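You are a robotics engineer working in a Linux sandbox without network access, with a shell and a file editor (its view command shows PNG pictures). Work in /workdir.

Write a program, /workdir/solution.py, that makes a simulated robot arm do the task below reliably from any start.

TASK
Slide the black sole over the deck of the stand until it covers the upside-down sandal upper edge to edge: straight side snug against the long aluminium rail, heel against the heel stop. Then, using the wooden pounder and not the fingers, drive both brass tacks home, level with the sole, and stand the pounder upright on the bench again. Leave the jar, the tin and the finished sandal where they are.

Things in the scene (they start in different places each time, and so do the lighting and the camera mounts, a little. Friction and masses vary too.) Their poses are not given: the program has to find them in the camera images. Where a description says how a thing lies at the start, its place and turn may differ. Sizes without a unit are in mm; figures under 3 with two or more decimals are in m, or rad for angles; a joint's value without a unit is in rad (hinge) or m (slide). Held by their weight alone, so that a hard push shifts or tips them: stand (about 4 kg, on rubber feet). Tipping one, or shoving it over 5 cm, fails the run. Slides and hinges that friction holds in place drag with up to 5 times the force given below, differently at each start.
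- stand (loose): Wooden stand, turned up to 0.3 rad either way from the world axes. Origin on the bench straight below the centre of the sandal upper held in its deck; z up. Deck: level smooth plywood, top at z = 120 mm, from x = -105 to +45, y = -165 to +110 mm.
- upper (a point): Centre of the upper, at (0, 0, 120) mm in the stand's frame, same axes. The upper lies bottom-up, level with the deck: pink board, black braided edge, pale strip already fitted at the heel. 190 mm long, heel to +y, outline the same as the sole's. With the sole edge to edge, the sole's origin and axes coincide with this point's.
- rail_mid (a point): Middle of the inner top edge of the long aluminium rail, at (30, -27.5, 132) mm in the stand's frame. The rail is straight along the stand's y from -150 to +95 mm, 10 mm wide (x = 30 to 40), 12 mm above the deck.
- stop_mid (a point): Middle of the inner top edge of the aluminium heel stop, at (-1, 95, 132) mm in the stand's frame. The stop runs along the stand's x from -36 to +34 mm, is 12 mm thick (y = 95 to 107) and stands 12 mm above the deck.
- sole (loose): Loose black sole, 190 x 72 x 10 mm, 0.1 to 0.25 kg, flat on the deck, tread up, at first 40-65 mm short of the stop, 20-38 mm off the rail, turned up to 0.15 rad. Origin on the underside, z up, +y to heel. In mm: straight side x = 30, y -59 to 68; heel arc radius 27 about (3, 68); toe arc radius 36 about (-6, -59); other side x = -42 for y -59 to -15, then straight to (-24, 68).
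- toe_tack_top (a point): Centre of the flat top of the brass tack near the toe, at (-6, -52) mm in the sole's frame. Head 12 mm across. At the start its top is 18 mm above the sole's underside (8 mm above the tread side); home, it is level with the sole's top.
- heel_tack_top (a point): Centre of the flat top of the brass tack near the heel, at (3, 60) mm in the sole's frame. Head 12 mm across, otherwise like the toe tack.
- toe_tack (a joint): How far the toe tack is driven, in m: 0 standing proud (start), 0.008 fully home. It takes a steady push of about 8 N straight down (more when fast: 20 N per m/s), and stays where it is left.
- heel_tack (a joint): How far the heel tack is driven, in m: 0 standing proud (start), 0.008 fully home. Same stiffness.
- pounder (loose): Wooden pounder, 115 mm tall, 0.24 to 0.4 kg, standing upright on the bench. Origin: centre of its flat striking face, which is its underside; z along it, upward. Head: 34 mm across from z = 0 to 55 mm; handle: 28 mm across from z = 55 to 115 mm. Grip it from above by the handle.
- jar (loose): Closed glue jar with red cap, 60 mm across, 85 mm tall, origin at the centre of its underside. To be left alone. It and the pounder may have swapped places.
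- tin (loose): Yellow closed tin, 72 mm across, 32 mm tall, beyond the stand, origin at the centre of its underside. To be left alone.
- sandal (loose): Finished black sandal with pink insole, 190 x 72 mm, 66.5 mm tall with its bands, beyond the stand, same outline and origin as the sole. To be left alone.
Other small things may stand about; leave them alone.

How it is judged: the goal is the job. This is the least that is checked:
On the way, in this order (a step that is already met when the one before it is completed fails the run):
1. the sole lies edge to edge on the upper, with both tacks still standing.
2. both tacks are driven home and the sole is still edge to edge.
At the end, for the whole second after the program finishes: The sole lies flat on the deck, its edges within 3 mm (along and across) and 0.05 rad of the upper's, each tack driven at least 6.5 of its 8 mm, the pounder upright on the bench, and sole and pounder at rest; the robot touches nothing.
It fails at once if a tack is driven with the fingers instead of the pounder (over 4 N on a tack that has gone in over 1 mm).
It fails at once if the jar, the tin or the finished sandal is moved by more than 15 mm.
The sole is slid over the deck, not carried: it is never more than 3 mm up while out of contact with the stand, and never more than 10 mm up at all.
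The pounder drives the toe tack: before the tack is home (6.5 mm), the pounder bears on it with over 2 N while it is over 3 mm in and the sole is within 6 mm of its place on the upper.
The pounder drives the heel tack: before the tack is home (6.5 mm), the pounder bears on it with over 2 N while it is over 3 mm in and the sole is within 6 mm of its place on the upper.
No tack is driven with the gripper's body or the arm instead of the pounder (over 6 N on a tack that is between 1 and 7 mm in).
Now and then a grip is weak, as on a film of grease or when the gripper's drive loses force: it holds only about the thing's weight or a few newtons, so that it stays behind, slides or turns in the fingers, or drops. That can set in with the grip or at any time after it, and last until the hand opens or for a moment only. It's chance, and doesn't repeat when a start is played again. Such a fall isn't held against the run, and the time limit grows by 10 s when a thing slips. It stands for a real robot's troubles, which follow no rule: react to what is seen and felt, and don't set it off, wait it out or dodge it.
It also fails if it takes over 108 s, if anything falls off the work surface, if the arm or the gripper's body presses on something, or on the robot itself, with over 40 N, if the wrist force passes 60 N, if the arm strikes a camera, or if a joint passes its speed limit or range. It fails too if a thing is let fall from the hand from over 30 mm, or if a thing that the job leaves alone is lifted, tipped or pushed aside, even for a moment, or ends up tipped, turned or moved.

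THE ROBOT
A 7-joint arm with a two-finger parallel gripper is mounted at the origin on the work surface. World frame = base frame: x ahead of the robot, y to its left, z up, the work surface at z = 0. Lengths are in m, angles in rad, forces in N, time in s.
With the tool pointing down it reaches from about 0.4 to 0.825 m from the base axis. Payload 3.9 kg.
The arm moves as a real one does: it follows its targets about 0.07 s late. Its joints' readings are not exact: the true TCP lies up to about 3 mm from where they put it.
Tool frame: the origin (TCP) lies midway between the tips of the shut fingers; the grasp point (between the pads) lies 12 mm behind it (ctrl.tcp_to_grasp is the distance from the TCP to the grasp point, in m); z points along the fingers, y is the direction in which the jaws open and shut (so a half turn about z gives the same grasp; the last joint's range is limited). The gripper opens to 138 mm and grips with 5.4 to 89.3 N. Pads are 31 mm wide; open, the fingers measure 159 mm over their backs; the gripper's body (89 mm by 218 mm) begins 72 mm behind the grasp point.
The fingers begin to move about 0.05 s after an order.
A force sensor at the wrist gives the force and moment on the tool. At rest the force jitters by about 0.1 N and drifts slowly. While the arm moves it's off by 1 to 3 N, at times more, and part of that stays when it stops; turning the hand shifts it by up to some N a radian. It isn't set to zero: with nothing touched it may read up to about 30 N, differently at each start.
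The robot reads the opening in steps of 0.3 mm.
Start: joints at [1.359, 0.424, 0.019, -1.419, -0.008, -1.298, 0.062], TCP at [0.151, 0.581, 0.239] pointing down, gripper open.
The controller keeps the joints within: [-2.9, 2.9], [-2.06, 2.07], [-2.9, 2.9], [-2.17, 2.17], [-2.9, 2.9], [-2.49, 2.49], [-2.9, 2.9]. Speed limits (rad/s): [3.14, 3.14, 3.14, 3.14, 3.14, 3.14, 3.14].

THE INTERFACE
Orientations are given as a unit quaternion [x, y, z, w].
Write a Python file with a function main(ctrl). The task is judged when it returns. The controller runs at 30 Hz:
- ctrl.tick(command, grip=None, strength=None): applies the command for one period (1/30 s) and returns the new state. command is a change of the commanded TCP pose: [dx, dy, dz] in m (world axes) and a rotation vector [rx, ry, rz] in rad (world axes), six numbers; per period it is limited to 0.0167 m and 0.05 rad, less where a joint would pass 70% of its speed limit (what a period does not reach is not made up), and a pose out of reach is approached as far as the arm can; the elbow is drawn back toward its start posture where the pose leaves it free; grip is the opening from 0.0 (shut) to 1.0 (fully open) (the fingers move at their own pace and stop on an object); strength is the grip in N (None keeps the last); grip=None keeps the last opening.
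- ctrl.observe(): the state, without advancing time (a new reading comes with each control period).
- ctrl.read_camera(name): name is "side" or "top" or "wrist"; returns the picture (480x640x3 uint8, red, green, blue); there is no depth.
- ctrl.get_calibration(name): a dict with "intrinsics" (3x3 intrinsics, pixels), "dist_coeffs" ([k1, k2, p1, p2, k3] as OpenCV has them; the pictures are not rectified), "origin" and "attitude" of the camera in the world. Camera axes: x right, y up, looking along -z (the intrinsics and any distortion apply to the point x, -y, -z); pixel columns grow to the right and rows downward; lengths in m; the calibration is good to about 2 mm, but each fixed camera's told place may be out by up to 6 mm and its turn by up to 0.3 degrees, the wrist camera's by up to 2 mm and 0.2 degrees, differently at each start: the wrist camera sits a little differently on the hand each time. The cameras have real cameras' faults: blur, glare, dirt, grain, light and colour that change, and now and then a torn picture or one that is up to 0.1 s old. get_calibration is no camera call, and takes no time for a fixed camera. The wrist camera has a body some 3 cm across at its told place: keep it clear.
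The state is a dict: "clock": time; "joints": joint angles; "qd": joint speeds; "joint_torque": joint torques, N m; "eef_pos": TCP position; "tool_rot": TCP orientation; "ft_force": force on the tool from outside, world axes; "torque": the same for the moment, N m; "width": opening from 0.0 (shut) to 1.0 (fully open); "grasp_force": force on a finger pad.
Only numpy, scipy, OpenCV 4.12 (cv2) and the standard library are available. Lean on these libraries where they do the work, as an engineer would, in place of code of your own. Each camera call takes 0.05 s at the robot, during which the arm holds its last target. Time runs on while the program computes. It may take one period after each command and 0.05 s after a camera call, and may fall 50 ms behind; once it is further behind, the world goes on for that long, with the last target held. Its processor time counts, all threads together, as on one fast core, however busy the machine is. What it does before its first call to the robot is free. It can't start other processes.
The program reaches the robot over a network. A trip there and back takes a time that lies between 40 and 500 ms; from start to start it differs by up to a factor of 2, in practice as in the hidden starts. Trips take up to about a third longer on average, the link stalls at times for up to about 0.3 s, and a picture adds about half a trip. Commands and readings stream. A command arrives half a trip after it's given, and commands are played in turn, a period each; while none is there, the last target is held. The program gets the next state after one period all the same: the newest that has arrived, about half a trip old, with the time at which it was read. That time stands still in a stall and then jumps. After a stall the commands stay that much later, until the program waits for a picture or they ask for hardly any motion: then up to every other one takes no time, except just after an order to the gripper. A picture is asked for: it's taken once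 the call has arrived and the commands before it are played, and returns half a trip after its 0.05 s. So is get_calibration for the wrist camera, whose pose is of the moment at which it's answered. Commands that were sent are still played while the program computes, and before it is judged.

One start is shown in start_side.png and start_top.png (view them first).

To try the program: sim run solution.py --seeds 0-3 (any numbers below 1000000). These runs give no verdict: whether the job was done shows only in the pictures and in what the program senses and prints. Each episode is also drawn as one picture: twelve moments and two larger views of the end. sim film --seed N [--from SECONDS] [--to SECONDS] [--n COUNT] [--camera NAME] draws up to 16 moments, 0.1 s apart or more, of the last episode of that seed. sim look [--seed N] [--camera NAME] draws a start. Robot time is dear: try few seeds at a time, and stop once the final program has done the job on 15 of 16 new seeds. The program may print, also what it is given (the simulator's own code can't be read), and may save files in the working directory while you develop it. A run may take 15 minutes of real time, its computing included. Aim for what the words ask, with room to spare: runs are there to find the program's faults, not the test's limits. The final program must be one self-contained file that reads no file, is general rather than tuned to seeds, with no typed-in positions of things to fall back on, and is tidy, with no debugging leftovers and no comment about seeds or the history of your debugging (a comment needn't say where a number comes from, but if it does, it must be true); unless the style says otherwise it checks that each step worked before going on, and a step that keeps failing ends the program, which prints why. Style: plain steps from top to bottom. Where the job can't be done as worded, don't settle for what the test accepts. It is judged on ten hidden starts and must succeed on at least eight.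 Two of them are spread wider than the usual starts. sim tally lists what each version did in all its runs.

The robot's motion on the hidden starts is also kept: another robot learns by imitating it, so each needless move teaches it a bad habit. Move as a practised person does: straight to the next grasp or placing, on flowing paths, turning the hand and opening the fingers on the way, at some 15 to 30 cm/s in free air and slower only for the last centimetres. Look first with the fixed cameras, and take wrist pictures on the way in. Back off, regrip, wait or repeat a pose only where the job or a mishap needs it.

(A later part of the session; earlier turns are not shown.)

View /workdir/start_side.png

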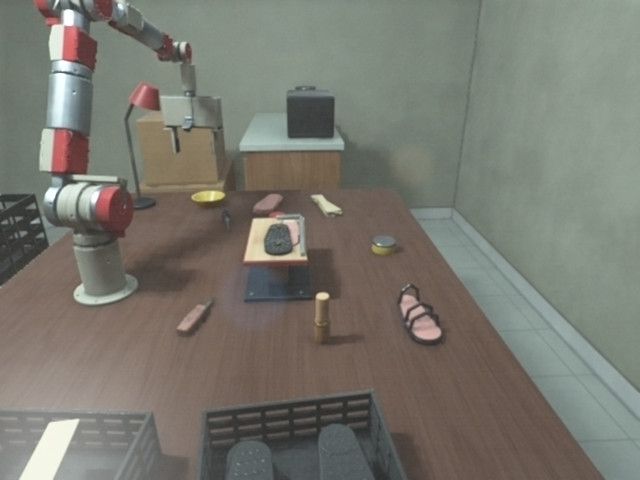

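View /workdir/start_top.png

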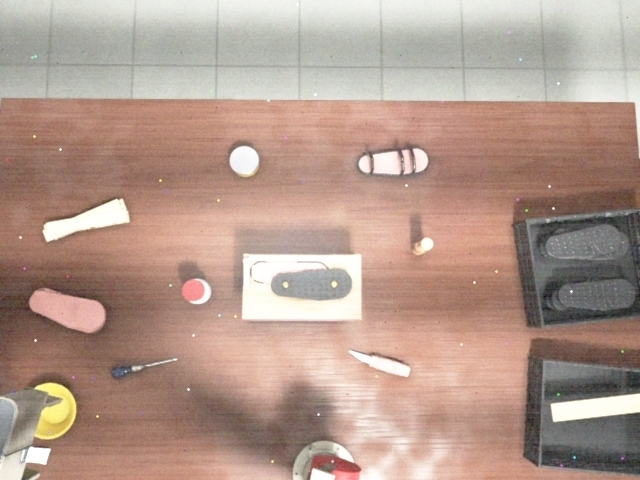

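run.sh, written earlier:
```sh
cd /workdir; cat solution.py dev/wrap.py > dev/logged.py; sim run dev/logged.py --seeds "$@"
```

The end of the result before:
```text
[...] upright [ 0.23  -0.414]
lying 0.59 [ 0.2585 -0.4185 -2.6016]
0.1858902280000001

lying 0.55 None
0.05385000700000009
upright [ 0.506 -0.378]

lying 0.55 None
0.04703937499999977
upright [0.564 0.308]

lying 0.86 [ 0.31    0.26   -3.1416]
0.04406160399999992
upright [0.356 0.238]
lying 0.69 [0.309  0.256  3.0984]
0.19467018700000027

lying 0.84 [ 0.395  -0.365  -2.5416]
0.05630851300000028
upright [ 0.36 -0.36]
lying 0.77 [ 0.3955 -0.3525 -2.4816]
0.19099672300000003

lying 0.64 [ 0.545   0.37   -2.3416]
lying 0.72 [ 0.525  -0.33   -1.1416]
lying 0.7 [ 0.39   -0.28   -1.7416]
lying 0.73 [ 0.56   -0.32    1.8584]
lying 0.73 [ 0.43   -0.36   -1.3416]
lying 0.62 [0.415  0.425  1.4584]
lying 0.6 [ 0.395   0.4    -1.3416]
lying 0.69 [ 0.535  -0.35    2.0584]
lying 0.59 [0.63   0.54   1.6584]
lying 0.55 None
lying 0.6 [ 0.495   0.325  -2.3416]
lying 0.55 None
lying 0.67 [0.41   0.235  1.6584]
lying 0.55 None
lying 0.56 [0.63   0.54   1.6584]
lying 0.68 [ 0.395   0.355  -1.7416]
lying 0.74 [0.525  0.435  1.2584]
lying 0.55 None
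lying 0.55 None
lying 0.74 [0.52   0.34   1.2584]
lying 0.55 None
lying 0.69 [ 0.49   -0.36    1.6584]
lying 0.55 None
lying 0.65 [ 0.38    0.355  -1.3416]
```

```bash
cd /workdir && cat -n solution.py | sed -n 1,420p
```

```bash
cd /workdir && cat -n solution.py | sed -n '421,$p'; cat dev/knock.py dev/exp2_body.py dev/wrap.py dev/run.sh
```

```text
     1	"""Slide a sole onto its upper and drive its two tacks home with the pounder."""
     2	from collections import deque
     3	
     4	import cv2
     5	import numpy as np
     6	from scipy.ndimage import convolve1d
     7	from scipy.optimize import least_squares
     8	from scipy.spatial.transform import Rotation
     9	
    10	# The robot
    11	RATE = 30
    12	START_TCP = (0.151, 0.581, 0.239)       # the controller's first target, from which all commands count
    13	MAX_OPENING, PAD_WIDTH, TIP_WIDTH, FINGER_THICKNESS = 0.138, 0.031, 0.025, 0.0105
    14	STIFFNESS = 5500                        # N/m with which the arm yields upward
    15	GRIPPER_ROW = 400                       # the gripper's body fills the wrist picture below this row
    16	
    17	# The things
    18	DECK_Z, SOLE_Z, TACK_Z = 0.120, 0.130, 0.138
    19	CORNER = np.array([0.030, 0.095])       # inner faces of the rail and the stop, in the stand's frame
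    20	TACKS = {"toe": np.array([-0.006, -0.052]), "heel": np.array([0.003, 0.060])}
    21	SOLE_WIDTH = 0.072
    22	POUNDER_H, HEAD_H, HEAD_R, HANDLE_R = 0.115, 0.055, 0.017, 0.014
    23	
    24	# Handling the sole. A hand is an (x, y, yaw) in the sole's frame.
    25	LOOK_Z, SLIDE_Z = 0.215, DECK_Z + 0.005
    26	PINCH_SPOT = np.array([-0.006, -0.037])  # where the sole's sides are parallel
    27	PUSH_POINTS = np.array([(-0.0266, -0.0885), (-0.037, 0.008)])  # behind the toe, and on the outer side
    28	PUSH_OPENING = np.linalg.norm(PUSH_POINTS[1] - PUSH_POINTS[0])
    29	PUSH_YAW = np.arctan2(*(PUSH_POINTS[1] - PUSH_POINTS[0])[::-1]) - np.pi / 2
    30	PUSH_HAND = np.r_[PUSH_POINTS.mean(0) - TIP_WIDTH / 2 * np.array([np.cos(PUSH_YAW), np.sin(PUSH_YAW)]), PUSH_YAW]
    31	
    32	# Handling the pounder
    33	GRIP_OPENING, GRIP_FORCE = 0.060, 80
    34	GRIP_Z = 0.066                          # height of the fingertips above the pounder's face
    35	HANG = 0.048                            # how far the handle can slide down before it leaves the fingers
    36	CARRY_Z = TACK_Z + GRIP_Z + HANG
    37	
    38	
    39	class Failure(Exception):
    40	    """A step did not work."""
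    41	
    42	
    43	class Dropped(Failure):
    44	    """The pounder has left the fingers."""
    45	
    46	
    47	# ---------------------------------------------------------------- geometry
    48	
    49	def turn(angle):
    50	    c, s = np.cos(angle), np.sin(angle)
    51	    return np.array([[c, -s], [s, c]])
    52	
    53	
    54	def wrap(angle):
    55	    return (angle + np.pi) % (2 * np.pi) - np.pi
    56	
    57	
    58	def place(pose, xy):
    59	    """World position of points given in a frame with the planar pose (x, y, yaw)."""
    60	    return np.asarray(xy) @ turn(pose[2]).T + pose[:2]
    61	
    62	
    63	def relative(frame, pose):
    64	    return np.r_[(pose[:2] - frame[:2]) @ turn(frame[2]), wrap(pose[2] - frame[2])]
    65	
    66	
    67	def at_height(xy, z):
    68	    xy = np.asarray(xy)
    69	    return np.concatenate([xy, np.broadcast_to(z, xy.shape[:-1])[..., None]], -1)
    70	
    71	
    72	def line(a, b, z, step=4):
    73	    """Outline points (x, y, z, nx, ny) from a to b (mm), with normals to the left."""
    74	    a, b = np.array(a), np.array(b)
    75	    length = np.linalg.norm(b - a)
    76	    n = int(length / step)
    77	    xy = a + np.outer((np.arange(n) + 0.5) / n, b - a)
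    78	    return np.c_[xy / 1000, np.full(n, z), np.tile(turn(np.pi / 2) @ (b - a) / length, (n, 1))]
    79	
    80	
    81	def arc(centre, radius, start, stop, z, step=4):
    82	    """Outline points along an arc (mm, degrees), with outward normals."""
    83	    n = int(radius * np.radians(stop - start) / step)
    84	    angles = np.radians(start + (stop - start) * (np.arange(n) + 0.5) / n)
    85	    normal = np.c_[np.cos(angles), np.sin(angles)]
    86	    return np.c_[(centre + radius * normal) / 1000, np.full(n, z), normal]
    87	
    88	
    89	def box(xs, ys, zs):
    90	    return np.array([(x, y, z) for x in xs for y in ys for z in zs])
    91	
    92	
    93	# The normals of an outline point to its brighter side.
    94	INWARD = np.array([1, 1, 1, -1, -1])
    95	DECK_FREE_EDGES = np.vstack([line((-45, 110), (-105, 110), DECK_Z), line((-105, 110), (-105, -165), DECK_Z),
    96	                             line((-105, -165), (45, -165), DECK_Z)])
    97	DECK = np.vstack([DECK_FREE_EDGES, line((45, -165), (45, 110), DECK_Z), line((45, 110), (-45, 110), DECK_Z)])
    98	SOLE_FREE_SIDE = np.vstack([arc((-6, -59), 36, 180, 330, SOLE_Z), line((-42, -59), (-42, -15), SOLE_Z),
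    99	                            line((-42, -15), (-24, 68), SOLE_Z)])
   100	SOLE = np.vstack([SOLE_FREE_SIDE, arc((-6, -59), 36, 330, 360, SOLE_Z),
   101	                  line((30, 68), (30, -59), SOLE_Z), arc((3, 68), 27, 0, 180, SOLE_Z)])
   102	TACK_HEADS = {name: arc(1000 * xy, 6, 0, 360, TACK_Z, step=1.5) * INWARD for name, xy in TACKS.items()}
   103	HANDLE_TOP = arc((0, 0), 13.5, 0, 360, POUNDER_H, step=2) * INWARD
   104	CIRCLE = HANDLE_TOP[:, 3:]
   105	
   106	
   107	# ---------------------------------------------------------------- vision
   108	
   109	class View:
   110	    """A picture with the calibration that belongs to it."""
   111	
   112	    def __init__(self, picture, calibration):
   113	        self.matrix = np.asarray(calibration["intrinsics"], float)
   114	        self.k1, self.k2 = calibration["dist_coeffs"][:2]
   115	        self.origin = np.array(calibration["origin"], float)
   116	        self.axes = Rotation.from_quat(calibration["attitude"]).as_matrix() * [1, -1, -1]
   117	        rgb = cv2.medianBlur(np.ascontiguousarray(picture), 3).astype(np.float32)
   118	        self.grey = cv2.GaussianBlur(rgb[..., 1], (0, 0), 0.7)
   119	        self.yellow = rgb[..., 1] - rgb[..., 2]
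   120	        self.clear = np.pad(np.ones(np.subtract(self.grey.shape, 6), np.float32), 3)
   121	
   122	    def project(self, points):
   123	        local = (points - self.origin) @ self.axes
   124	        ray = local[..., :2] / np.maximum(local[..., 2:], 1e-3)
   125	        r2 = (ray ** 2).sum(-1, keepdims=True)
   126	        return ray * (1 + self.k1 * r2 + self.k2 * r2 ** 2) * np.diag(self.matrix)[:2] + self.matrix[:2, 2]
   127	
   128	    def sample(self, image, points):
   129	        pixels = self.project(points).astype(np.float32)
   130	        return cv2.remap(image, pixels, None, cv2.INTER_LINEAR, borderMode=cv2.BORDER_REPLICATE)
   131	
   132	    def hide(self, corners):
   133	        """Disregard what lies behind a convex body."""
   134	        cv2.fillConvexPoly(self.clear, cv2.convexHull(np.rint(self.project(corners)).astype(np.int32)), 0)
   135	
   136	
   137	def fixed_view(ctrl, camera):
   138	    return View(ctrl.read_camera(camera), ctrl.get_calibration(camera))
   139	
   140	
   141	def plan_grid(low, high, margin, cell):
   142	    """Level grid of points from low to high, with a margin of some cells all round."""
   143	    size = np.ceil(np.subtract(high, low) / cell).astype(int) + 1
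   144	    return np.dstack(np.meshgrid(*[low[i] + cell * np.arange(-margin, size[i] + margin) for i in (0, 1)], indexing="ij"))
   145	
   146	
   147	def edge_scores(view, outline, low, high, yaws, cell):
   148	    """Agreement (-1 to 1) of the picture's edges with a level outline, for each yaw and grid position."""
   149	    half = int(np.linalg.norm(outline[:, :2], axis=1).max() / cell) + 2
   150	    grid = plan_grid(low, high, half, cell)
   151	    points = at_height(grid, outline[0, 2])
   152	    slope = np.dstack(np.gradient(cv2.GaussianBlur(view.sample(view.grey, points), (0, 0), 1.0)))
   153	    strength = np.linalg.norm(slope, axis=2)
   154	    slope *= (view.sample(view.clear, points) / (strength + 3 * np.median(strength) + 0.5))[..., None]
   155	    scores = []
   156	    for yaw in yaws:
   157	        template = np.zeros((2 * half + 1, 2 * half + 1, 2), np.float32)
   158	        cells = np.rint(outline[:, :2] @ turn(yaw).T / cell).astype(int) + half
   159	        np.add.at(template, tuple(cells.T), outline[:, 3:] @ turn(yaw).T / len(outline))
   160	        scores.append(cv2.matchTemplate(slope, template, cv2.TM_CCORR))
   161	    return np.array(scores), grid[half:-half, half:-half]
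   162	
   163	
   164	def search(view, outline, centre, span, yaws, cell):
   165	    """The best pose for an outline near a point, and its score."""
   166	    scores, grid = edge_scores(view, outline, np.subtract(centre, span), np.add(centre, span), yaws, cell)
   167	    k, i, j = np.unravel_index(scores.argmax(), scores.shape)
   168	    return np.r_[grid[i, j], yaws[k]], scores.max()
   169	
   170	
   171	def refine(view, outline, pose, reaches, free_scale=False):
   172	    """Fit an outline to the strongest edges within each reach in turn.
   173	
   174	    Returns the pose, the share of the visible outline that fits, and the scale.
   175	    """
   176	    scale = 1.0
   177	    for reach in reaches:
   178	        offsets = np.linspace(-reach, reach, 41)
   179	        xy, normal = place(pose, scale * outline[:, :2]), outline[:, 3:] @ turn(pose[2]).T
   180	        probes = at_height(xy[:, None] + offsets[:, None] * normal[:, None], outline[:, 2:3])
   181	        visible = view.sample(view.clear, probes)[:, 12:29].min(1) > 0.5
   182	        if visible.mean() < 0.3:
   183	            return pose, 0.0, scale
   184	        rise = np.gradient(cv2.GaussianBlur(view.sample(view.grey, probes), (0, 1), 2.0), axis=1)
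   185	        peak = rise.max(1)
   186	        near_peak = np.abs(np.arange(41) - rise.argmax(1)[:, None]) < 8
   187	        weight = np.maximum(rise - 0.7 * peak[:, None], 0) * near_peak
   188	        found = xy + normal * (weight @ offsets / (weight.sum(1) + 1e-9))[:, None]
   189	        good = visible & (peak > 0.2 * max(np.percentile(peak[visible], 75), 0.1))
   190	
   191	        def misfit(trial, start=np.r_[pose, 1]):
   192	            gaps = ((place(trial, trial[3] * outline[good, :2]) - found[good]) * normal[good]).sum(1)
   193	            return np.r_[gaps, (0.01, 0.01, 0.01, 0.03 if free_scale else 3) * (trial - start)]
   194	        best = least_squares(misfit, np.r_[pose, scale], loss="cauchy", f_scale=reach / 4,
   195	                             x_scale=[1, 1, 10, 10], max_nfev=15)
   196	        pose, scale = best.x[:3], best.x[3]
   197	    return pose, (np.abs(best.fun[:-4]) < 0.0015).sum() / visible.sum(), scale
   198	
   199	
   200	def silhouette_score(view, xy, slack):
   201	    """How well the yellow in the picture matches a pounder standing at xy, give or take `slack` pixels."""
   202	    parts = [view.project(np.vstack([at_height(xy + radius * CIRCLE, z) for z in heights]))
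   203	             for radius, heights in ((HEAD_R, (0, HEAD_H)), (HANDLE_R, (HEAD_H, POUNDER_H)))]
   204	    low = np.vstack(parts).min(0).astype(int) - 6
   205	    size = np.vstack(parts).max(0).astype(int) + 7 - low
   206	    template = np.zeros(size[::-1], np.float32)
   207	    for part, shade in zip(parts, (0.7, 1.0)):
   208	        cv2.fillConvexPoly(template, cv2.convexHull(np.rint((part - low) * 8).astype(np.int32)), shade, shift=3)
   209	    patch = cv2.getRectSubPix(view.yellow, (size + 2 * slack).tolist(), (low + (size - 1) / 2).tolist())
   210	    blurred = [cv2.GaussianBlur(image, (0, 0), 1) for image in (patch, template)]
   211	    return cv2.matchTemplate(*blurred, cv2.TM_CCOEFF_NORMED).max()
   212	
   213	
   214	def deck_distance(stand, xy):
   215	    local = (xy - stand[:2]) @ turn(stand[2])
   216	    return np.linalg.norm(local - np.clip(local, DECK[:, :2].min(0), DECK[:, :2].max(0)), axis=-1)
   217	
   218	
   219	def within_reach(xy):
   220	    return np.abs(np.linalg.norm(xy, axis=-1) - 0.6) < 0.23
   221	
   222	
   223	def find_stand(top):
   224	    pose, score = search(top, DECK, (0.6, 0), (0.27, 0.35), np.arange(-0.6, 0.61, 0.04), 0.005)
   225	    if score < 0.5:
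   226	        raise Failure("the stand is not to be seen")
   227	    return refine(top, DECK, pose, (0.008, 0.005))[0]
   228	
   229	
   230	def find_sole(view, stand):
   231	    """The sole anywhere on the deck, at any turn."""
   232	    pose, score = search(view, SOLE, place(stand, (-0.03, -0.03)), 0.07, np.arange(-np.pi, np.pi, 0.06), 0.003)
   233	    if score < 0.4:
   234	        raise Failure("the sole is not to be seen")
   235	    return refine(view, SOLE, pose, (0.006, 0.003))[0]
   236	
   237	
   238	def find_pounder(top, side, stand):
   239	    """Where, within reach and off the stand, a pale disc tops a yellow post in the fixed cameras."""
   240	    (scores,), grid = edge_scores(top, HANDLE_TOP, (0.2, -0.58), (0.82, 0.58), [0], 0.002)
   241	    scores *= within_reach(grid) & (deck_distance(stand, grid) > 0.015)
   242	    peaks = (scores == cv2.dilate(scores, np.ones((15, 15)))) & (scores > 0.2)
   243	    discs = sorted(zip(scores[peaks], grid[peaks]), key=lambda disc: -disc[0])[:16]
   244	    rated = [(score + 0.5 * max(silhouette_score(top, xy, 1), 0) + 0.5 * silhouette_score(side, xy, 7), xy)
   245	             for score, xy in discs]
   246	    score, xy = max(rated, key=lambda disc: disc[0], default=(0, None))
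   247	    if score < 0.8:
   248	        raise Failure("no upright pounder is to be seen")
   249	    return xy
   250	
   251	
   252	def find_lying_pounder(view, stand, centre, span, cell):
   253	    """Pose (x, y of its middle, yaw from head to handle) of a pounder lying within reach on the bench, or None."""
   254	    half = int(0.075 / cell)
   255	    grid = plan_grid(np.subtract(centre, span), np.add(centre, span), half, cell)
   256	    plans = [view.sample(image, at_height(grid, HEAD_R)) for image in (view.yellow, view.grey)]
   257	    grid = grid[half:-half, half:-half]
   258	    allowed = within_reach(grid) & (deck_distance(stand, grid) > 0.01)
   259	    best_score, best = 0.55, None
   260	    for yaw in np.arange(-np.pi, np.pi, 40 * cell):
   261	        along, across = np.moveaxis(plan_grid((0, 0), (0, 0), half, cell) @ turn(yaw), 2, 0)
   262	        along += POUNDER_H / 2
   263	        head = (along > 0) & (along <= HEAD_H) & (abs(across) < HEAD_R)
   264	        handle = (along > HEAD_H) & (along < POUNDER_H) & (abs(across) < HANDLE_R)
   265	        scores = allowed * np.mean([cv2.matchTemplate(plan, np.float32(handle + shade * head), cv2.TM_CCOEFF_NORMED)
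   266	                                    for plan, shade in zip(plans, (0.8, 0.4))], axis=0)
   267	        if scores.max() > best_score:
   268	            best_score, best = scores.max(), np.r_[grid.reshape(-1, 2)[scores.argmax()], yaw]
   269	    print("lying", round(float(best_score), 2), best)  # DEV
   270	    return best
   271	
   272	
   273	def sole_offset(stand, sole):
   274	    """The sole's pose in the stand's frame. A half turn is counted so that the toe swings past the rail."""
   275	    offset = relative(stand, sole)
   276	    if offset[2] < -2.4:
   277	        offset[2] += 2 * np.pi
   278	    return offset
   279	
   280	
   281	def measure_stand(wrist, stand):
   282	    """Close-up pose of the stand, from a rough one. The deck's apparent size corrects the camera's height."""
   283	    pose, fit, scale = refine(wrist, DECK_FREE_EDGES, stand, (0.016, 0.008, 0.003), free_scale=True)
   284	    print(f"deck fit {fit:.2f}", round(scale, 3), (pose - stand).round(4))  # DEV
   285	    if fit < 0.55 or abs(scale - 1) > 0.03:
   286	        raise Failure("the wrist camera does not make out the deck")
   287	    wrist.origin[2] = DECK_Z + (wrist.origin[2] - DECK_Z) / scale
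   288	    return np.r_[wrist.origin[:2] + (pose[:2] - wrist.origin[:2]) / scale, pose[2]]
   289	
   290	
   291	def measure_sole(wrist, stand, standing):
   292	    """Close-up pose of the sole, given the names of the tacks that still stand."""
   293	    pose = find_sole(wrist, stand)
   294	    heads = [TACK_HEADS[name] for name in standing]
   295	    if len(heads) == 2:
   296	        pose = search(wrist, np.vstack(heads), pose[:2], 0.008, pose[2] + np.arange(-0.08, 0.09, 0.01), 0.001)[0]
   297	    # Close to its place, the sole's rail side and heel merge with the upper's black edge.
   298	    edge = SOLE_FREE_SIDE if np.all(np.abs(relative(stand, pose)) < (0.012, 0.012, 0.15)) else SOLE
   299	    pose, fit, _ = refine(wrist, np.vstack([edge] + heads), pose, (0.003, 0.002))
   300	    print(f"sole fit {fit:.2f}")  # DEV
   301	    if fit < 0.5:
   302	        raise Failure("the wrist camera does not make out the sole")
   303	    return pose
   304	
   305	
   306	def measure_pounder(wrist, spot):
   307	    """Close-up position of the pounder that stands near spot = (x, y, height of its face)."""
   308	    outline = HANDLE_TOP + (0, 0, spot[2], 0, 0)
   309	    pose, score = search(wrist, outline, spot[:2], 0.045, [0], 0.001)
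   310	    pose, fit, _ = refine(wrist, outline, pose, (0.003, 0.002))
   311	    print(f"pounder {score:.2f} {fit:.2f}", (pose[:2] - spot[:2]).round(4))  # DEV
   312	    if score < 0.42 or fit < 0.45:
   313	        raise Failure("the wrist camera sees no upright pounder")
   314	    return np.r_[pose[:2], spot[2]]
   315	
   316	
   317	def measure_hang(wrist, tcp, yaw):
   318	    """How far the face of the held pounder is below the fingertips, from the rims of its handle and head."""
   319	    rims = np.vstack([HANDLE_TOP, arc((0, 0), 17, -60, 60, HEAD_H, step=2), arc((0, 0), 17, -60, 60, 0, step=2)])
   320	    trials = box(np.arange(-0.004, 0.0041, 0.001), np.arange(-0.003, 0.0031, 0.001),
   321	                 GRIP_Z + np.arange(-0.012, HANG, 0.002))
   322	    points = rims[:, :3] + trials[:, None] * (1, 1, -1)
   323	    smooth = cv2.GaussianBlur(wrist.grey, (0, 0), 1.0)
   324	    inner, outer = (wrist.sample(smooth, at_height(place(np.r_[tcp[:2], yaw], points[..., :2] + side * rims[:, 3:]),
   325	                                                   tcp[2] + points[..., 2])) for side in (-0.0007, 0.0007))
   326	    contrast = np.abs(inner - outer)
   327	    scores = (contrast / (contrast + 3 * np.median(contrast) + 0.5)).mean(1)
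   328	    print("hang", trials[scores.argmax()].round(3), scores.max().round(2), scores[np.abs(trials[:, 2] - trials[scores.argmax(), 2]) > 0.012].max().round(2))  # DEV
   329	    return trials[scores.argmax(), 2]
   330	
   331	
   332	def sole_has_moved(top):
   333	    """Whether the top camera shows the sole clearly off its place. Glare that hides the deck proves nothing."""
   334	    try:
   335	        stand = find_stand(top)
   336	    except Failure:
   337	        return False
   338	    offset = relative(stand, find_sole(top, stand))
   339	    print("top check", offset.round(4))  # DEV
   340	    return min(offset[:2]) < -0.004 or abs(offset[2]) > 0.05
   341	
   342	
   343	# ---------------------------------------------------------------- motion
   344	
   345	class Arm:
   346	    """The robot, with the tool pointing down. A pose is (x, y, z, yaw)."""
   347	
   348	    def __init__(self, ctrl):
   349	        self.ctrl = ctrl
   350	        self.opening, self.strength, self.holding = MAX_OPENING, GRIP_FORCE, False
   351	        self.camera = ctrl.get_calibration("wrist")
   352	        self.state = ctrl.observe()
   353	        self.unloaded = self.state["ft_force"]
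   354	        self.trail = deque(maxlen=RATE)
   355	        tool = Rotation.from_quat(self.state["tool_rot"])
   356	        self.mount = (tool.inv().apply(self.camera["origin"] - self.tcp),
   357	                      tool.inv() * Rotation.from_quat(self.camera["attitude"]))
   358	        ahead = tool.apply([1, 0, 0])
   359	        self.pose = np.r_[START_TCP, np.arctan2(ahead[1], ahead[0])]
   360	
   361	    @property
   362	    def tcp(self):
   363	        return np.asarray(self.state["eef_pos"])
   364	
   365	    @property
   366	    def force(self):
   367	        """Force on the tool, counted from the last wrist picture, at which it touched nothing."""
   368	        return np.subtract(self.state["ft_force"], self.unloaded)
   369	
   370	    @property
   371	    def gap(self):
   372	        return self.state["width"] * MAX_OPENING
   373	
   374	    def at_rest(self):
   375	        """Whether the tool has stood still over the last tenth of a second that has been reported."""
   376	        earlier = [tcp for clock, tcp in self.trail if clock < self.state["clock"] - 0.1]
   377	        return bool(earlier) and np.linalg.norm(self.tcp - earlier[-1]) < 0.0005
   378	
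   379	    def above(self, xy, z):
   380	        """The pose at a place, with the present yaw."""
   381	        return np.r_[xy[:2], z, self.pose[3]]
   382	
   383	    def step(self, pose):
   384	        change = pose - self.pose
   385	        self.state = self.ctrl.tick(np.r_[change[:3], 0, 0, change[3]],
   386	                                    grip=self.opening / MAX_OPENING, strength=self.strength)
   387	        self.pose = np.array(pose)
   388	        self.trail.append((self.state["clock"], self.tcp))
   389	        if self.holding and self.gap < HANDLE_R:
   390	            self.holding = False
   391	            for share in np.linspace(0.8, 0, 5):
   392	                self.step(self.pose + share * change)
   393	            raise Dropped("the pounder slipped out of the fingers")
   394	
   395	    def wait(self, seconds, until=lambda: False):
   396	        for _ in range(round(seconds * RATE)):
   397	            self.step(self.pose)
   398	            if until():
   399	                break
   400	
   401	    def move(self, *waypoints, speed=0.28, spin=1.2, blend=0.6, max_force=np.inf):
   402	        """Follow the waypoints, at one speed or one per leg, with the start, the corners and the end rounded off."""
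   403	        points = np.vstack([self.pose, waypoints])
   404	        legs = np.diff(points, axis=0)
   405	        durations = np.maximum(np.linalg.norm(legs[:, :3], axis=1) / speed, np.abs(legs[:, 3]) / spin)
   406	        times = np.r_[0, np.cumsum(durations + 1e-6)]
   407	        half = round(blend * RATE / 2)
   408	        clock = np.arange(1 - half, times[-1] * RATE + half + 1) / RATE
   409	        poses = np.column_stack([np.interp(clock, times, column) for column in points.T])
   410	        nearest = min(0.42, np.linalg.norm(points[:, :2], axis=1).min())  # bend round the robot's base
   411	        poses[:, :2] *= np.maximum(1, nearest / np.linalg.norm(poses[:, :2], axis=1, keepdims=True))
   412	        window = np.hanning(2 * half + 1)
   413	        for pose in convolve1d(poses, window / window.sum(), axis=0, mode="nearest"):
   414	            self.step(pose)
   415	            if np.linalg.norm(self.force) > max_force:
   416	                raise Failure("the fingers ran into something")
   417	
   418	    def sink(self, force, speed):
   419	        """One period of going down. The target never leads the tool by more than gives `force` on contact."""
   420	        z = max(self.pose[2] - speed / RATE, self.tcp[2] - force / STIFFNESS)
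```

```text
   421	        self.step(self.above(self.pose, min(z, self.pose[2])))
   422	
   423	    def grip(self, strength, width):
   424	        """Close on something of the given width."""
   425	        self.opening, self.strength = 0, strength
   426	        self.wait(1.5, until=lambda: self.state["grasp_force"] > 0.5 * strength
   427	                  or (self.state["grasp_force"] > 1 and abs(self.gap - width) < 0.003))
   428	        if abs(self.gap - width) > 0.004:
   429	            raise Failure(f"the fingers closed to {1000 * self.gap:.0f} mm instead of {1000 * width:.0f} mm")
   430	
   431	    def release(self, opening):
   432	        """Stop bearing down and open."""
   433	        self.holding = False
   434	        self.move(self.above(self.pose, max(self.pose[2], self.tcp[2])), speed=0.06, blend=0.1)
   435	        self.opening = opening
   436	        self.wait(0.25)
   437	
   438	    def look(self):
   439	        """A wrist picture, taken at rest, in which the gripper is disregarded."""
   440	        self.wait(0.15)
   441	        picture = self.ctrl.read_camera("wrist")
   442	        self.state = self.ctrl.observe()
   443	        self.unloaded = self.state["ft_force"]
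   444	        tool = Rotation.from_quat(self.state["tool_rot"])
   445	        view = View(picture, {**self.camera, "origin": self.tcp + tool.apply(self.mount[0]),
   446	                              "attitude": (tool * self.mount[1]).as_quat()})
   447	        view.clear[GRIPPER_ROW:] = 0
   448	        for side in (-1, 1):
   449	            finger = np.vstack([box((-0.016, 0.016), side * (self.gap / 2 + np.array([0, thickness])), [z])
   450	                                for z, thickness in ((0, 0.012), (-0.08, 0.02))])
   451	            view.hide(self.tcp + tool.apply(finger))
   452	        return view
   453	
   454	
   455	def attempt(times, action):
   456	    """Repeat an action until it works; the last failure stands."""
   457	    for _ in range(times - 1):
   458	        try:
   459	            return action()
   460	        except Dropped:
   461	            raise
   462	        except Failure as failure:
   463	            print(f"Once more, as {failure}.")
   464	    return action()
   465	
   466	
   467	# ---------------------------------------------------------------- the sole
   468	
   469	def hand_at(stand, offset, hand, z):
   470	    """World pose of a hand on a sole that lies at `offset` in the stand's frame."""
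   471	    offset = np.asarray(offset)
   472	    return np.r_[place(stand, place(offset, hand[:2])), z, stand[2] + offset[2] + hand[2]]
   473	
   474	
   475	def needs_turning(offset):
   476	    return abs(offset[2]) > 0.45
   477	
   478	
   479	def hand_for(offset):
   480	    """The hand that pushes the sole, or pinches it the way round that keeps the wrist in range for the turn."""
   481	    return np.r_[PINCH_SPOT, -np.sign(offset[2]) * np.pi / 2] if needs_turning(offset) else PUSH_HAND
   482	
   483	
   484	def overlap(offset, outline):
   485	    """How far an outline on a sole at `offset` reaches past the rail and the stop; negative when clear."""
   486	    return place(offset, outline).max(0) - CORNER
   487	
   488	
   489	def turn_sole(arm, stand, offset):
   490	    """Pinch the sole's sides and swing it round on the deck until its heel points at the stop."""
   491	    hand = hand_for(offset)
   492	    fingers = PINCH_SPOT + box((-1, 1), (-1, 1), [0])[:, :2] * (SOLE_WIDTH / 2 + FINGER_THICKNESS, PAD_WIDTH / 2)
   493	    opening = SOLE_WIDTH + np.clip(-overlap(offset, fingers)[0], 0.005, 0.014)
   494	    arm.opening = opening
   495	    arm.move(hand_at(stand, offset, hand, SOLE_Z + 0.02), hand_at(stand, offset, hand, SLIDE_Z),
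   496	             speed=[0.2, 0.06], blend=0.5, max_force=20)
   497	    arm.grip(20, SOLE_WIDTH)
   498	    outline = np.vstack([SOLE[:, :2], fingers])
   499	    goal = np.array([-0.028, -0.030, 0])
   500	    waypoints = []
   501	    for share in np.linspace(0, 1, 25)[1:]:
   502	        between = offset + share * (goal - offset)
   503	        between[:2] -= np.maximum(overlap(between, outline) + 0.012, 0)
   504	        waypoints.append(hand_at(stand, between, hand, SLIDE_Z - 0.0005))
   505	    arm.move(*waypoints, speed=0.1, max_force=30)
   506	    arm.release(SOLE_WIDTH + 0.014)
   507	    arm.move(arm.above(arm.pose, 0.175), hand_at(stand, goal, PUSH_HAND, LOOK_Z), speed=0.2)
   508	
   509	
   510	def push_sole(arm, stand, offset):
   511	    """Push the sole home with the corners of the pads. The arm's give takes up the few millimetres of overtravel."""
   512	    def at(x, y, yaw=0, z=SLIDE_Z):
   513	        return hand_at(stand, (x, y, yaw), PUSH_HAND, z)
   514	    # Both fingers bring the heel against the stop, just short of the rail.
   515	    behind = offset - (0.009, 0.005, 0)
   516	    touching = np.minimum(offset, (-0.006, -0.003, np.inf))
   517	    arm.opening = PUSH_OPENING
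   518	    arm.move(at(*behind, SOLE_Z + 0.02), at(*behind), at(*touching), at(-0.006, max(touching[1], -0.006)),
   519	             at(-0.006, 0.006), speed=[0.2, 0.07, 0.035, 0.08, 0.04], blend=0.4, max_force=20)
   520	    # The toe finger's friction would hold the sole askew, so it eases off and the side finger alone
   521	    # squares the sole up on the rail. That finger then leaves straight back, so as not to drag or lift it.
   522	    arm.move(at(-0.011, -0.014), at(-0.009, -0.013), at(0.002, -0.005),
   523	             speed=[0.06, 0.012, 0.035], blend=0.35, max_force=20)
   524	    arm.wait(0.1)
   525	    arm.move(at(-0.012, -0.005), at(-0.015, -0.005, z=SOLE_Z + 0.004), at(-0.015, -0.005, z=LOOK_Z),
   526	             speed=[0.05, 0.07, 0.22], blend=0.35)
   527	
   528	
   529	def back_off(arm, stand):
   530	    """After a bump: take the load off the fingers, come clear of the sole and rise."""
   531	    arm.wait(1, until=arm.at_rest)
   532	    arm.opening = max(arm.opening, SOLE_WIDTH + 0.014)
   533	    clear = arm.tcp[:2] - turn(stand[2]) @ (0.004, 0.004)
   534	    arm.move(arm.above(clear, max(arm.tcp[2], SLIDE_Z)), speed=0.05)
   535	    arm.move(arm.above(clear, LOOK_Z), speed=0.15)
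   536	
   537	
   538	def seat_sole(arm, stand, sole, standing):
   539	    """Slide the sole onto the upper, starting from the top camera's poses. Returns the stand's close-up pose."""
   540	    def measure(stand):
   541	        wrist = arm.look()
   542	        stand = measure_stand(wrist, stand)
   543	        return stand, sole_offset(stand, measure_sole(wrist, stand, standing))
   544	
   545	    offset = sole_offset(stand, sole)
   546	    arm.opening = PUSH_OPENING
   547	    arm.move(hand_at(stand, offset, hand_for(offset), LOOK_Z), blend=0.7)
   548	    stand, offset = attempt(3, lambda: measure(stand))
   549	    for _ in range(5):
   550	        print("offset", offset.round(4))  # DEV
   551	        try:
   552	            (turn_sole if needs_turning(offset) else push_sole)(arm, stand, offset)
   553	        except Failure as failure:
   554	            print(f"Backing off, as {failure}.")
   555	            back_off(arm, stand)
   556	        stand, offset = attempt(3, lambda: measure(stand))
   557	        if np.all(np.abs(offset) < (0.002, 0.002, 0.025)):
   558	            print("seated", offset.round(4))  # DEV
   559	            return stand
   560	    raise Failure("the sole does not come to lie edge to edge on the upper")
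   561	
   562	
   563	# ---------------------------------------------------------------- the pounder
   564	
   565	def grip_yaw(arm, stand, xy):
   566	    """The yaw nearest the present one at which the gripper does not overhang the deck."""
   567	    footprint = box((-0.03, 0, 0.03), np.linspace(-0.11, 0.11, 11), [0])[:, :2]
   568	    yaws = arm.pose[3] + np.arange(-1.8, 1.81, 0.1)
   569	    yaws = yaws[np.abs(yaws - np.arctan2(xy[1], xy[0])) < 2.4]
   570	
   571	    def merit(yaw):
   572	        clearance = deck_distance(stand, place(np.r_[xy, yaw], footprint))
   573	        return np.minimum(clearance, 0.015).mean() - 1e-5 * abs(yaw - arm.pose[3])
   574	    return max(yaws, key=merit)
   575	
   576	
   577	def take_pounder(arm, stand, spot):
   578	    """Grip the pounder that stands near spot = (x, y, height of its face). Returns where it stood."""
   579	    yaw = grip_yaw(arm, stand, spot[:2]) if spot[2] < DECK_Z else arm.pose[3]
   580	    arm.opening = GRIP_OPENING
   581	    arm.move(np.r_[spot + (0, 0, POUNDER_H + 0.065), yaw], blend=0.7)
   582	    spot = attempt(2, lambda: measure_pounder(arm.look(), spot))
   583	    arm.move(arm.above(spot, spot[2] + POUNDER_H + 0.02), arm.above(spot, spot[2] + GRIP_Z),
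   584	             speed=[0.2, 0.14], blend=0.4, max_force=15)
   585	    arm.grip(GRIP_FORCE, 2 * HANDLE_R)
   586	    arm.holding = True
   587	    return spot
   588	
   589	
   590	def look_at_hang(arm):
   591	    """How far the pounder's face hangs below the fingertips; more than it was gripped at if it has slid."""
   592	    hang = measure_hang(arm.look(), arm.tcp, arm.pose[3])
   593	    return hang if abs(hang - GRIP_Z) > 0.009 else GRIP_Z
   594	
   595	
   596	def press_tack(arm):
   597	    """Press straight down until the tack stops. Returns whether the handle slid in the fingers meanwhile."""
   598	    limit, contact, sliding = 30, None, []
   599	    for _ in range(10 * RATE):
   600	        arm.sink(limit, 0.018)
   601	        push = arm.force[2]
   602	        if arm.tcp[2] < SOLE_Z + HEAD_H - 0.008:
   603	            raise Failure("the pounder met no tack")
   604	        if contact is None:
   605	            if push < 5:
   606	                continue
   607	            contact = arm.tcp[2]
   608	        depth = contact - arm.tcp[2]
   609	        if 0.002 < depth < 0.006:
   610	            sliding.append(push)
   611	        if not arm.at_rest():
   612	            continue
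   613	        # Home is a stop after the tack's own travel, well above the force that moved it, or a stop at full force.
   614	        after_travel = 0.007 < depth < 0.0092 and push > max(sliding, default=np.inf) + 6
   615	        if after_travel or push > 45:
   616	            print("tack", round(contact, 4), round(depth, 4), np.round(max(sliding, default=0), 1), arm.force.round(1))  # DEV
   617	            return depth > 0.0092
   618	        if push > limit - 12:
   619	            limit = min(limit + 15 / RATE, 62)
   620	    raise Failure("a tack does not go in")
   621	
   622	
   623	def drive_tacks(arm, stand, standing):
   624	    """Drive the tacks named in `standing`, nearest first, and strike them off the list."""
   625	    order = sorted(standing, key=lambda name: np.linalg.norm(place(stand, TACKS[name]) - arm.pose[:2]))
   626	    arm.move(arm.above(arm.pose, CARRY_Z), arm.above(place(stand, TACKS[order[0]]), CARRY_Z))
   627	    top = TACK_Z + look_at_hang(arm)
   628	    for name in order:
   629	        xy = place(stand, TACKS[name])
   630	        if name == order[0]:
   631	            arm.move(arm.above(xy, min(top + 0.005, CARRY_Z)), speed=0.12, blend=0.4)
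   632	        else:
   633	            arm.move(arm.above(arm.pose, top + 0.015), arm.above(xy, top + 0.015), arm.above(xy, top + 0.003),
   634	                     speed=[0.12, 0.18, 0.05], blend=0.5)
   635	        slid = press_tack(arm)
   636	        standing.remove(name)
   637	        top = arm.tcp[2] + TACK_Z - SOLE_Z
   638	        if slid or abs(top - TACK_Z - GRIP_Z) > 0.006:
   639	            print("The handle slid in the fingers: taking a new grip.")
   640	            arm.release(2 * HANDLE_R + 0.02)
   641	            arm.move(arm.above(xy, SOLE_Z + GRIP_Z), speed=0.08, blend=0.3)
   642	            arm.grip(GRIP_FORCE, 2 * HANDLE_R)
   643	            arm.holding, top = True, TACK_Z + GRIP_Z
   644	
   645	
   646	def set_down(arm, contact_z):
   647	    """Lower what is held onto the bench, which it should meet with the fingertips at `contact_z`, and let go."""
   648	    arm.move(arm.above(arm.pose, min(contact_z + 0.004, arm.pose[2])), speed=0.12, blend=0.4)
   649	    for _ in range(8 * RATE):
   650	        arm.sink(22, 0.014)
   651	        if arm.force[2] > 4 or arm.tcp[2] < HEAD_H - 0.006:
   652	            break
   653	    arm.release(GRIP_OPENING)
   654	
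   655	
   656	def return_pounder(arm, home):
   657	    """Stand the pounder where it was taken from, and see that it stays up."""
   658	    lift = [arm.above(arm.pose, CARRY_Z), arm.above(home, CARRY_Z)] if arm.pose[2] > DECK_Z else []
   659	    arm.move(*lift, arm.above(home, GRIP_Z + HANG + 0.004))
   660	    set_down(arm, look_at_hang(arm))
   661	    arm.move(arm.above(home, POUNDER_H + 0.055), speed=0.2, blend=0.5)
   662	    attempt(2, lambda: measure_pounder(arm.look(), home))
   663	
   664	
   665	def raise_pounder(arm, stand, lying):
   666	    """Stand a fallen pounder up: pinched lightly by the end of its handle, it pivots on its rim. Returns its place."""
   667	    def hand_yaw(lying):
   668	        bearing = np.arctan2(lying[1], lying[0])
   669	        return bearing + wrap(2 * (lying[2] - bearing)) / 2
   670	
   671	    arm.opening = 0.1
   672	    arm.move(np.r_[lying[:2], DECK_Z + 0.045, hand_yaw(lying)])
   673	    lying = find_lying_pounder(arm.look(), stand, lying[:2], 0.025, 0.0015)
   674	    if lying is None:
   675	        raise Failure("the wrist camera does not make out the fallen pounder")
   676	    yaw = arm.pose[3] + wrap(2 * (lying[2] - arm.pose[3])) / 2
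   677	    pivot = np.array([POUNDER_H - 0.007, HEAD_R])  # from the rim on the bench to the pinch: along, up
   678	    swing = [turn(angle) @ pivot + (0.005 - POUNDER_H / 2, -0.009) for angle in np.linspace(0, 1.62, 12)]
   679	    waypoints = [np.r_[place(lying, (along, 0)), z, yaw] for along, z in swing]
   680	    for pose in waypoints:
   681	        extent = (0.05, 0.115) if pose[2] < 0.06 else (0.02, 0.07)  # the gripper's body, or only its fingers
   682	        corners = box((-1, 0, 1), np.linspace(-1, 1, 7), [0])[:, :2] * extent
   683	        if deck_distance(stand, place(pose[[0, 1, 3]], corners)).min() == 0:
   684	            raise Failure("the fallen pounder lies too close to the stand to be gripped")
   685	    arm.opening = 0.05
   686	    arm.move(np.r_[waypoints[0][:2], 0.1, yaw], waypoints[0] + (0, 0, 0.03, 0), waypoints[0],
   687	             speed=[0.2, 0.15, 0.06], blend=0.5, max_force=15)
   688	    arm.grip(6, 2 * HANDLE_R)
   689	    arm.move(*waypoints[1:], speed=0.08, max_force=25)
   690	    arm.wait(0.3)
   691	    arm.release(GRIP_OPENING)
   692	    arm.move(arm.above(arm.pose, POUNDER_H + 0.065), speed=0.2)
   693	    return np.r_[place(lying, (-POUNDER_H / 2 - HEAD_R, 0)), 0]
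   694	
   695	
   696	def survey(ctrl):
   697	    top, side = fixed_view(ctrl, "top"), fixed_view(ctrl, "side")
   698	    stand = find_stand(top)
   699	    return stand, find_sole(top, stand), np.r_[find_pounder(top, side, stand), 0]
   700	
   701	
   702	def main(ctrl):
   703	    cv2.setNumThreads(1)
   704	    standing = list(TACKS)
   705	    stand, sole, home = attempt(3, lambda: survey(ctrl))
   706	    arm = Arm(ctrl)
   707	    stand = seat_sole(arm, stand, sole, standing)
   708	    home = take_pounder(arm, stand, home)
   709	    drive_tacks(arm, stand, standing)
   710	    return_pounder(arm, home)
   711	    print(sole_has_moved(fixed_view(ctrl, "top")))

def knock(arm, stand, home, ang):
    d=np.array([np.cos(ang),np.sin(ang)]); arm.opening=0
    yaw=np.arctan2(home[1],home[0])
    arm.move(np.r_[home[:2]-.05*d,.18,yaw],np.r_[home[:2]-.05*d,.098,yaw],np.r_[home[:2]+.015*d,.098,yaw],np.r_[home[:2]+.015*d,.2,yaw],speed=[.3,.2,.08,.2],blend=.3)
def main(ctrl):
    stand, sole, home = survey(ctrl)
    arm = Arm(ctrl)
    ang=(home[0]*1e4)%6.28
    d=np.array([np.cos(ang),np.sin(ang)])
    if deck_distance(stand,home[:2]+.1*d)<.05 or deck_distance(stand,home[:2]-.06*d)<.04: ang=np.sign(home[1])*.5
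    d=np.array([np.cos(ang),np.sin(ang)])
    knock(arm,stand,home,ang); arm.opening=.06
    arm.move(arm.above(home[:2]+.075*d,.13)); arm.wait(.7); arm.look()
    arm.move(np.r_[START_TCP,1.32]); fixed_view(ctrl,'top'); fixed_view(ctrl,'side'); print(home,ang)

import pickle as _pk, time as _tm, sys as _sys
_main=main
class _Spy:
    def __init__(s,c): s.c=c; s.L=[]; s.P=[]; s.cal={}; s.tcp_to_grasp=c.tcp_to_grasp
    def observe(s): return s.c.observe()
    def tick(s,cmd,**k):
        st=s.c.tick(cmd,**k); f=_sys._getframe(1)
        if 'pose' not in f.f_locals: return st
        pose=np.array(f.f_locals['pose']); att=Rotation.from_euler('xz',[np.pi,pose[3]])
        while 'self' in f.f_locals or f.f_code.co_name[0]=='<': f=f.f_back
        s.L.append(dict(st,cmd=pose[:3],cr=att.as_quat(),tag=f.f_code.co_name[:12])); return st
    def get_calibration(s,n):
        s.cal[n]=s.c.get_calibration(n); s.cal[n+'_st']=s.c.observe(); return s.cal[n]
    def read_camera(s,n):
        im=s.c.read_camera(n); s.P.append((n,im,s.cal[n] if n=='wrist' else s.c.get_calibration(n),s.c.observe())); return im
def main(ctrl):
    s=_Spy(ctrl)
    try: _main(s)
    finally:
        f='data/r_%d.pkl'%(_tm.time_ns()//1000%10**9); _pk.dump((s.L,s.P,s.cal),open('/workdir/'+f,'wb')); print(f)
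cd /workdir; cat solution.py dev/wrap.py > dev/logged.py; sim run dev/logged.py --seeds "$@"
```

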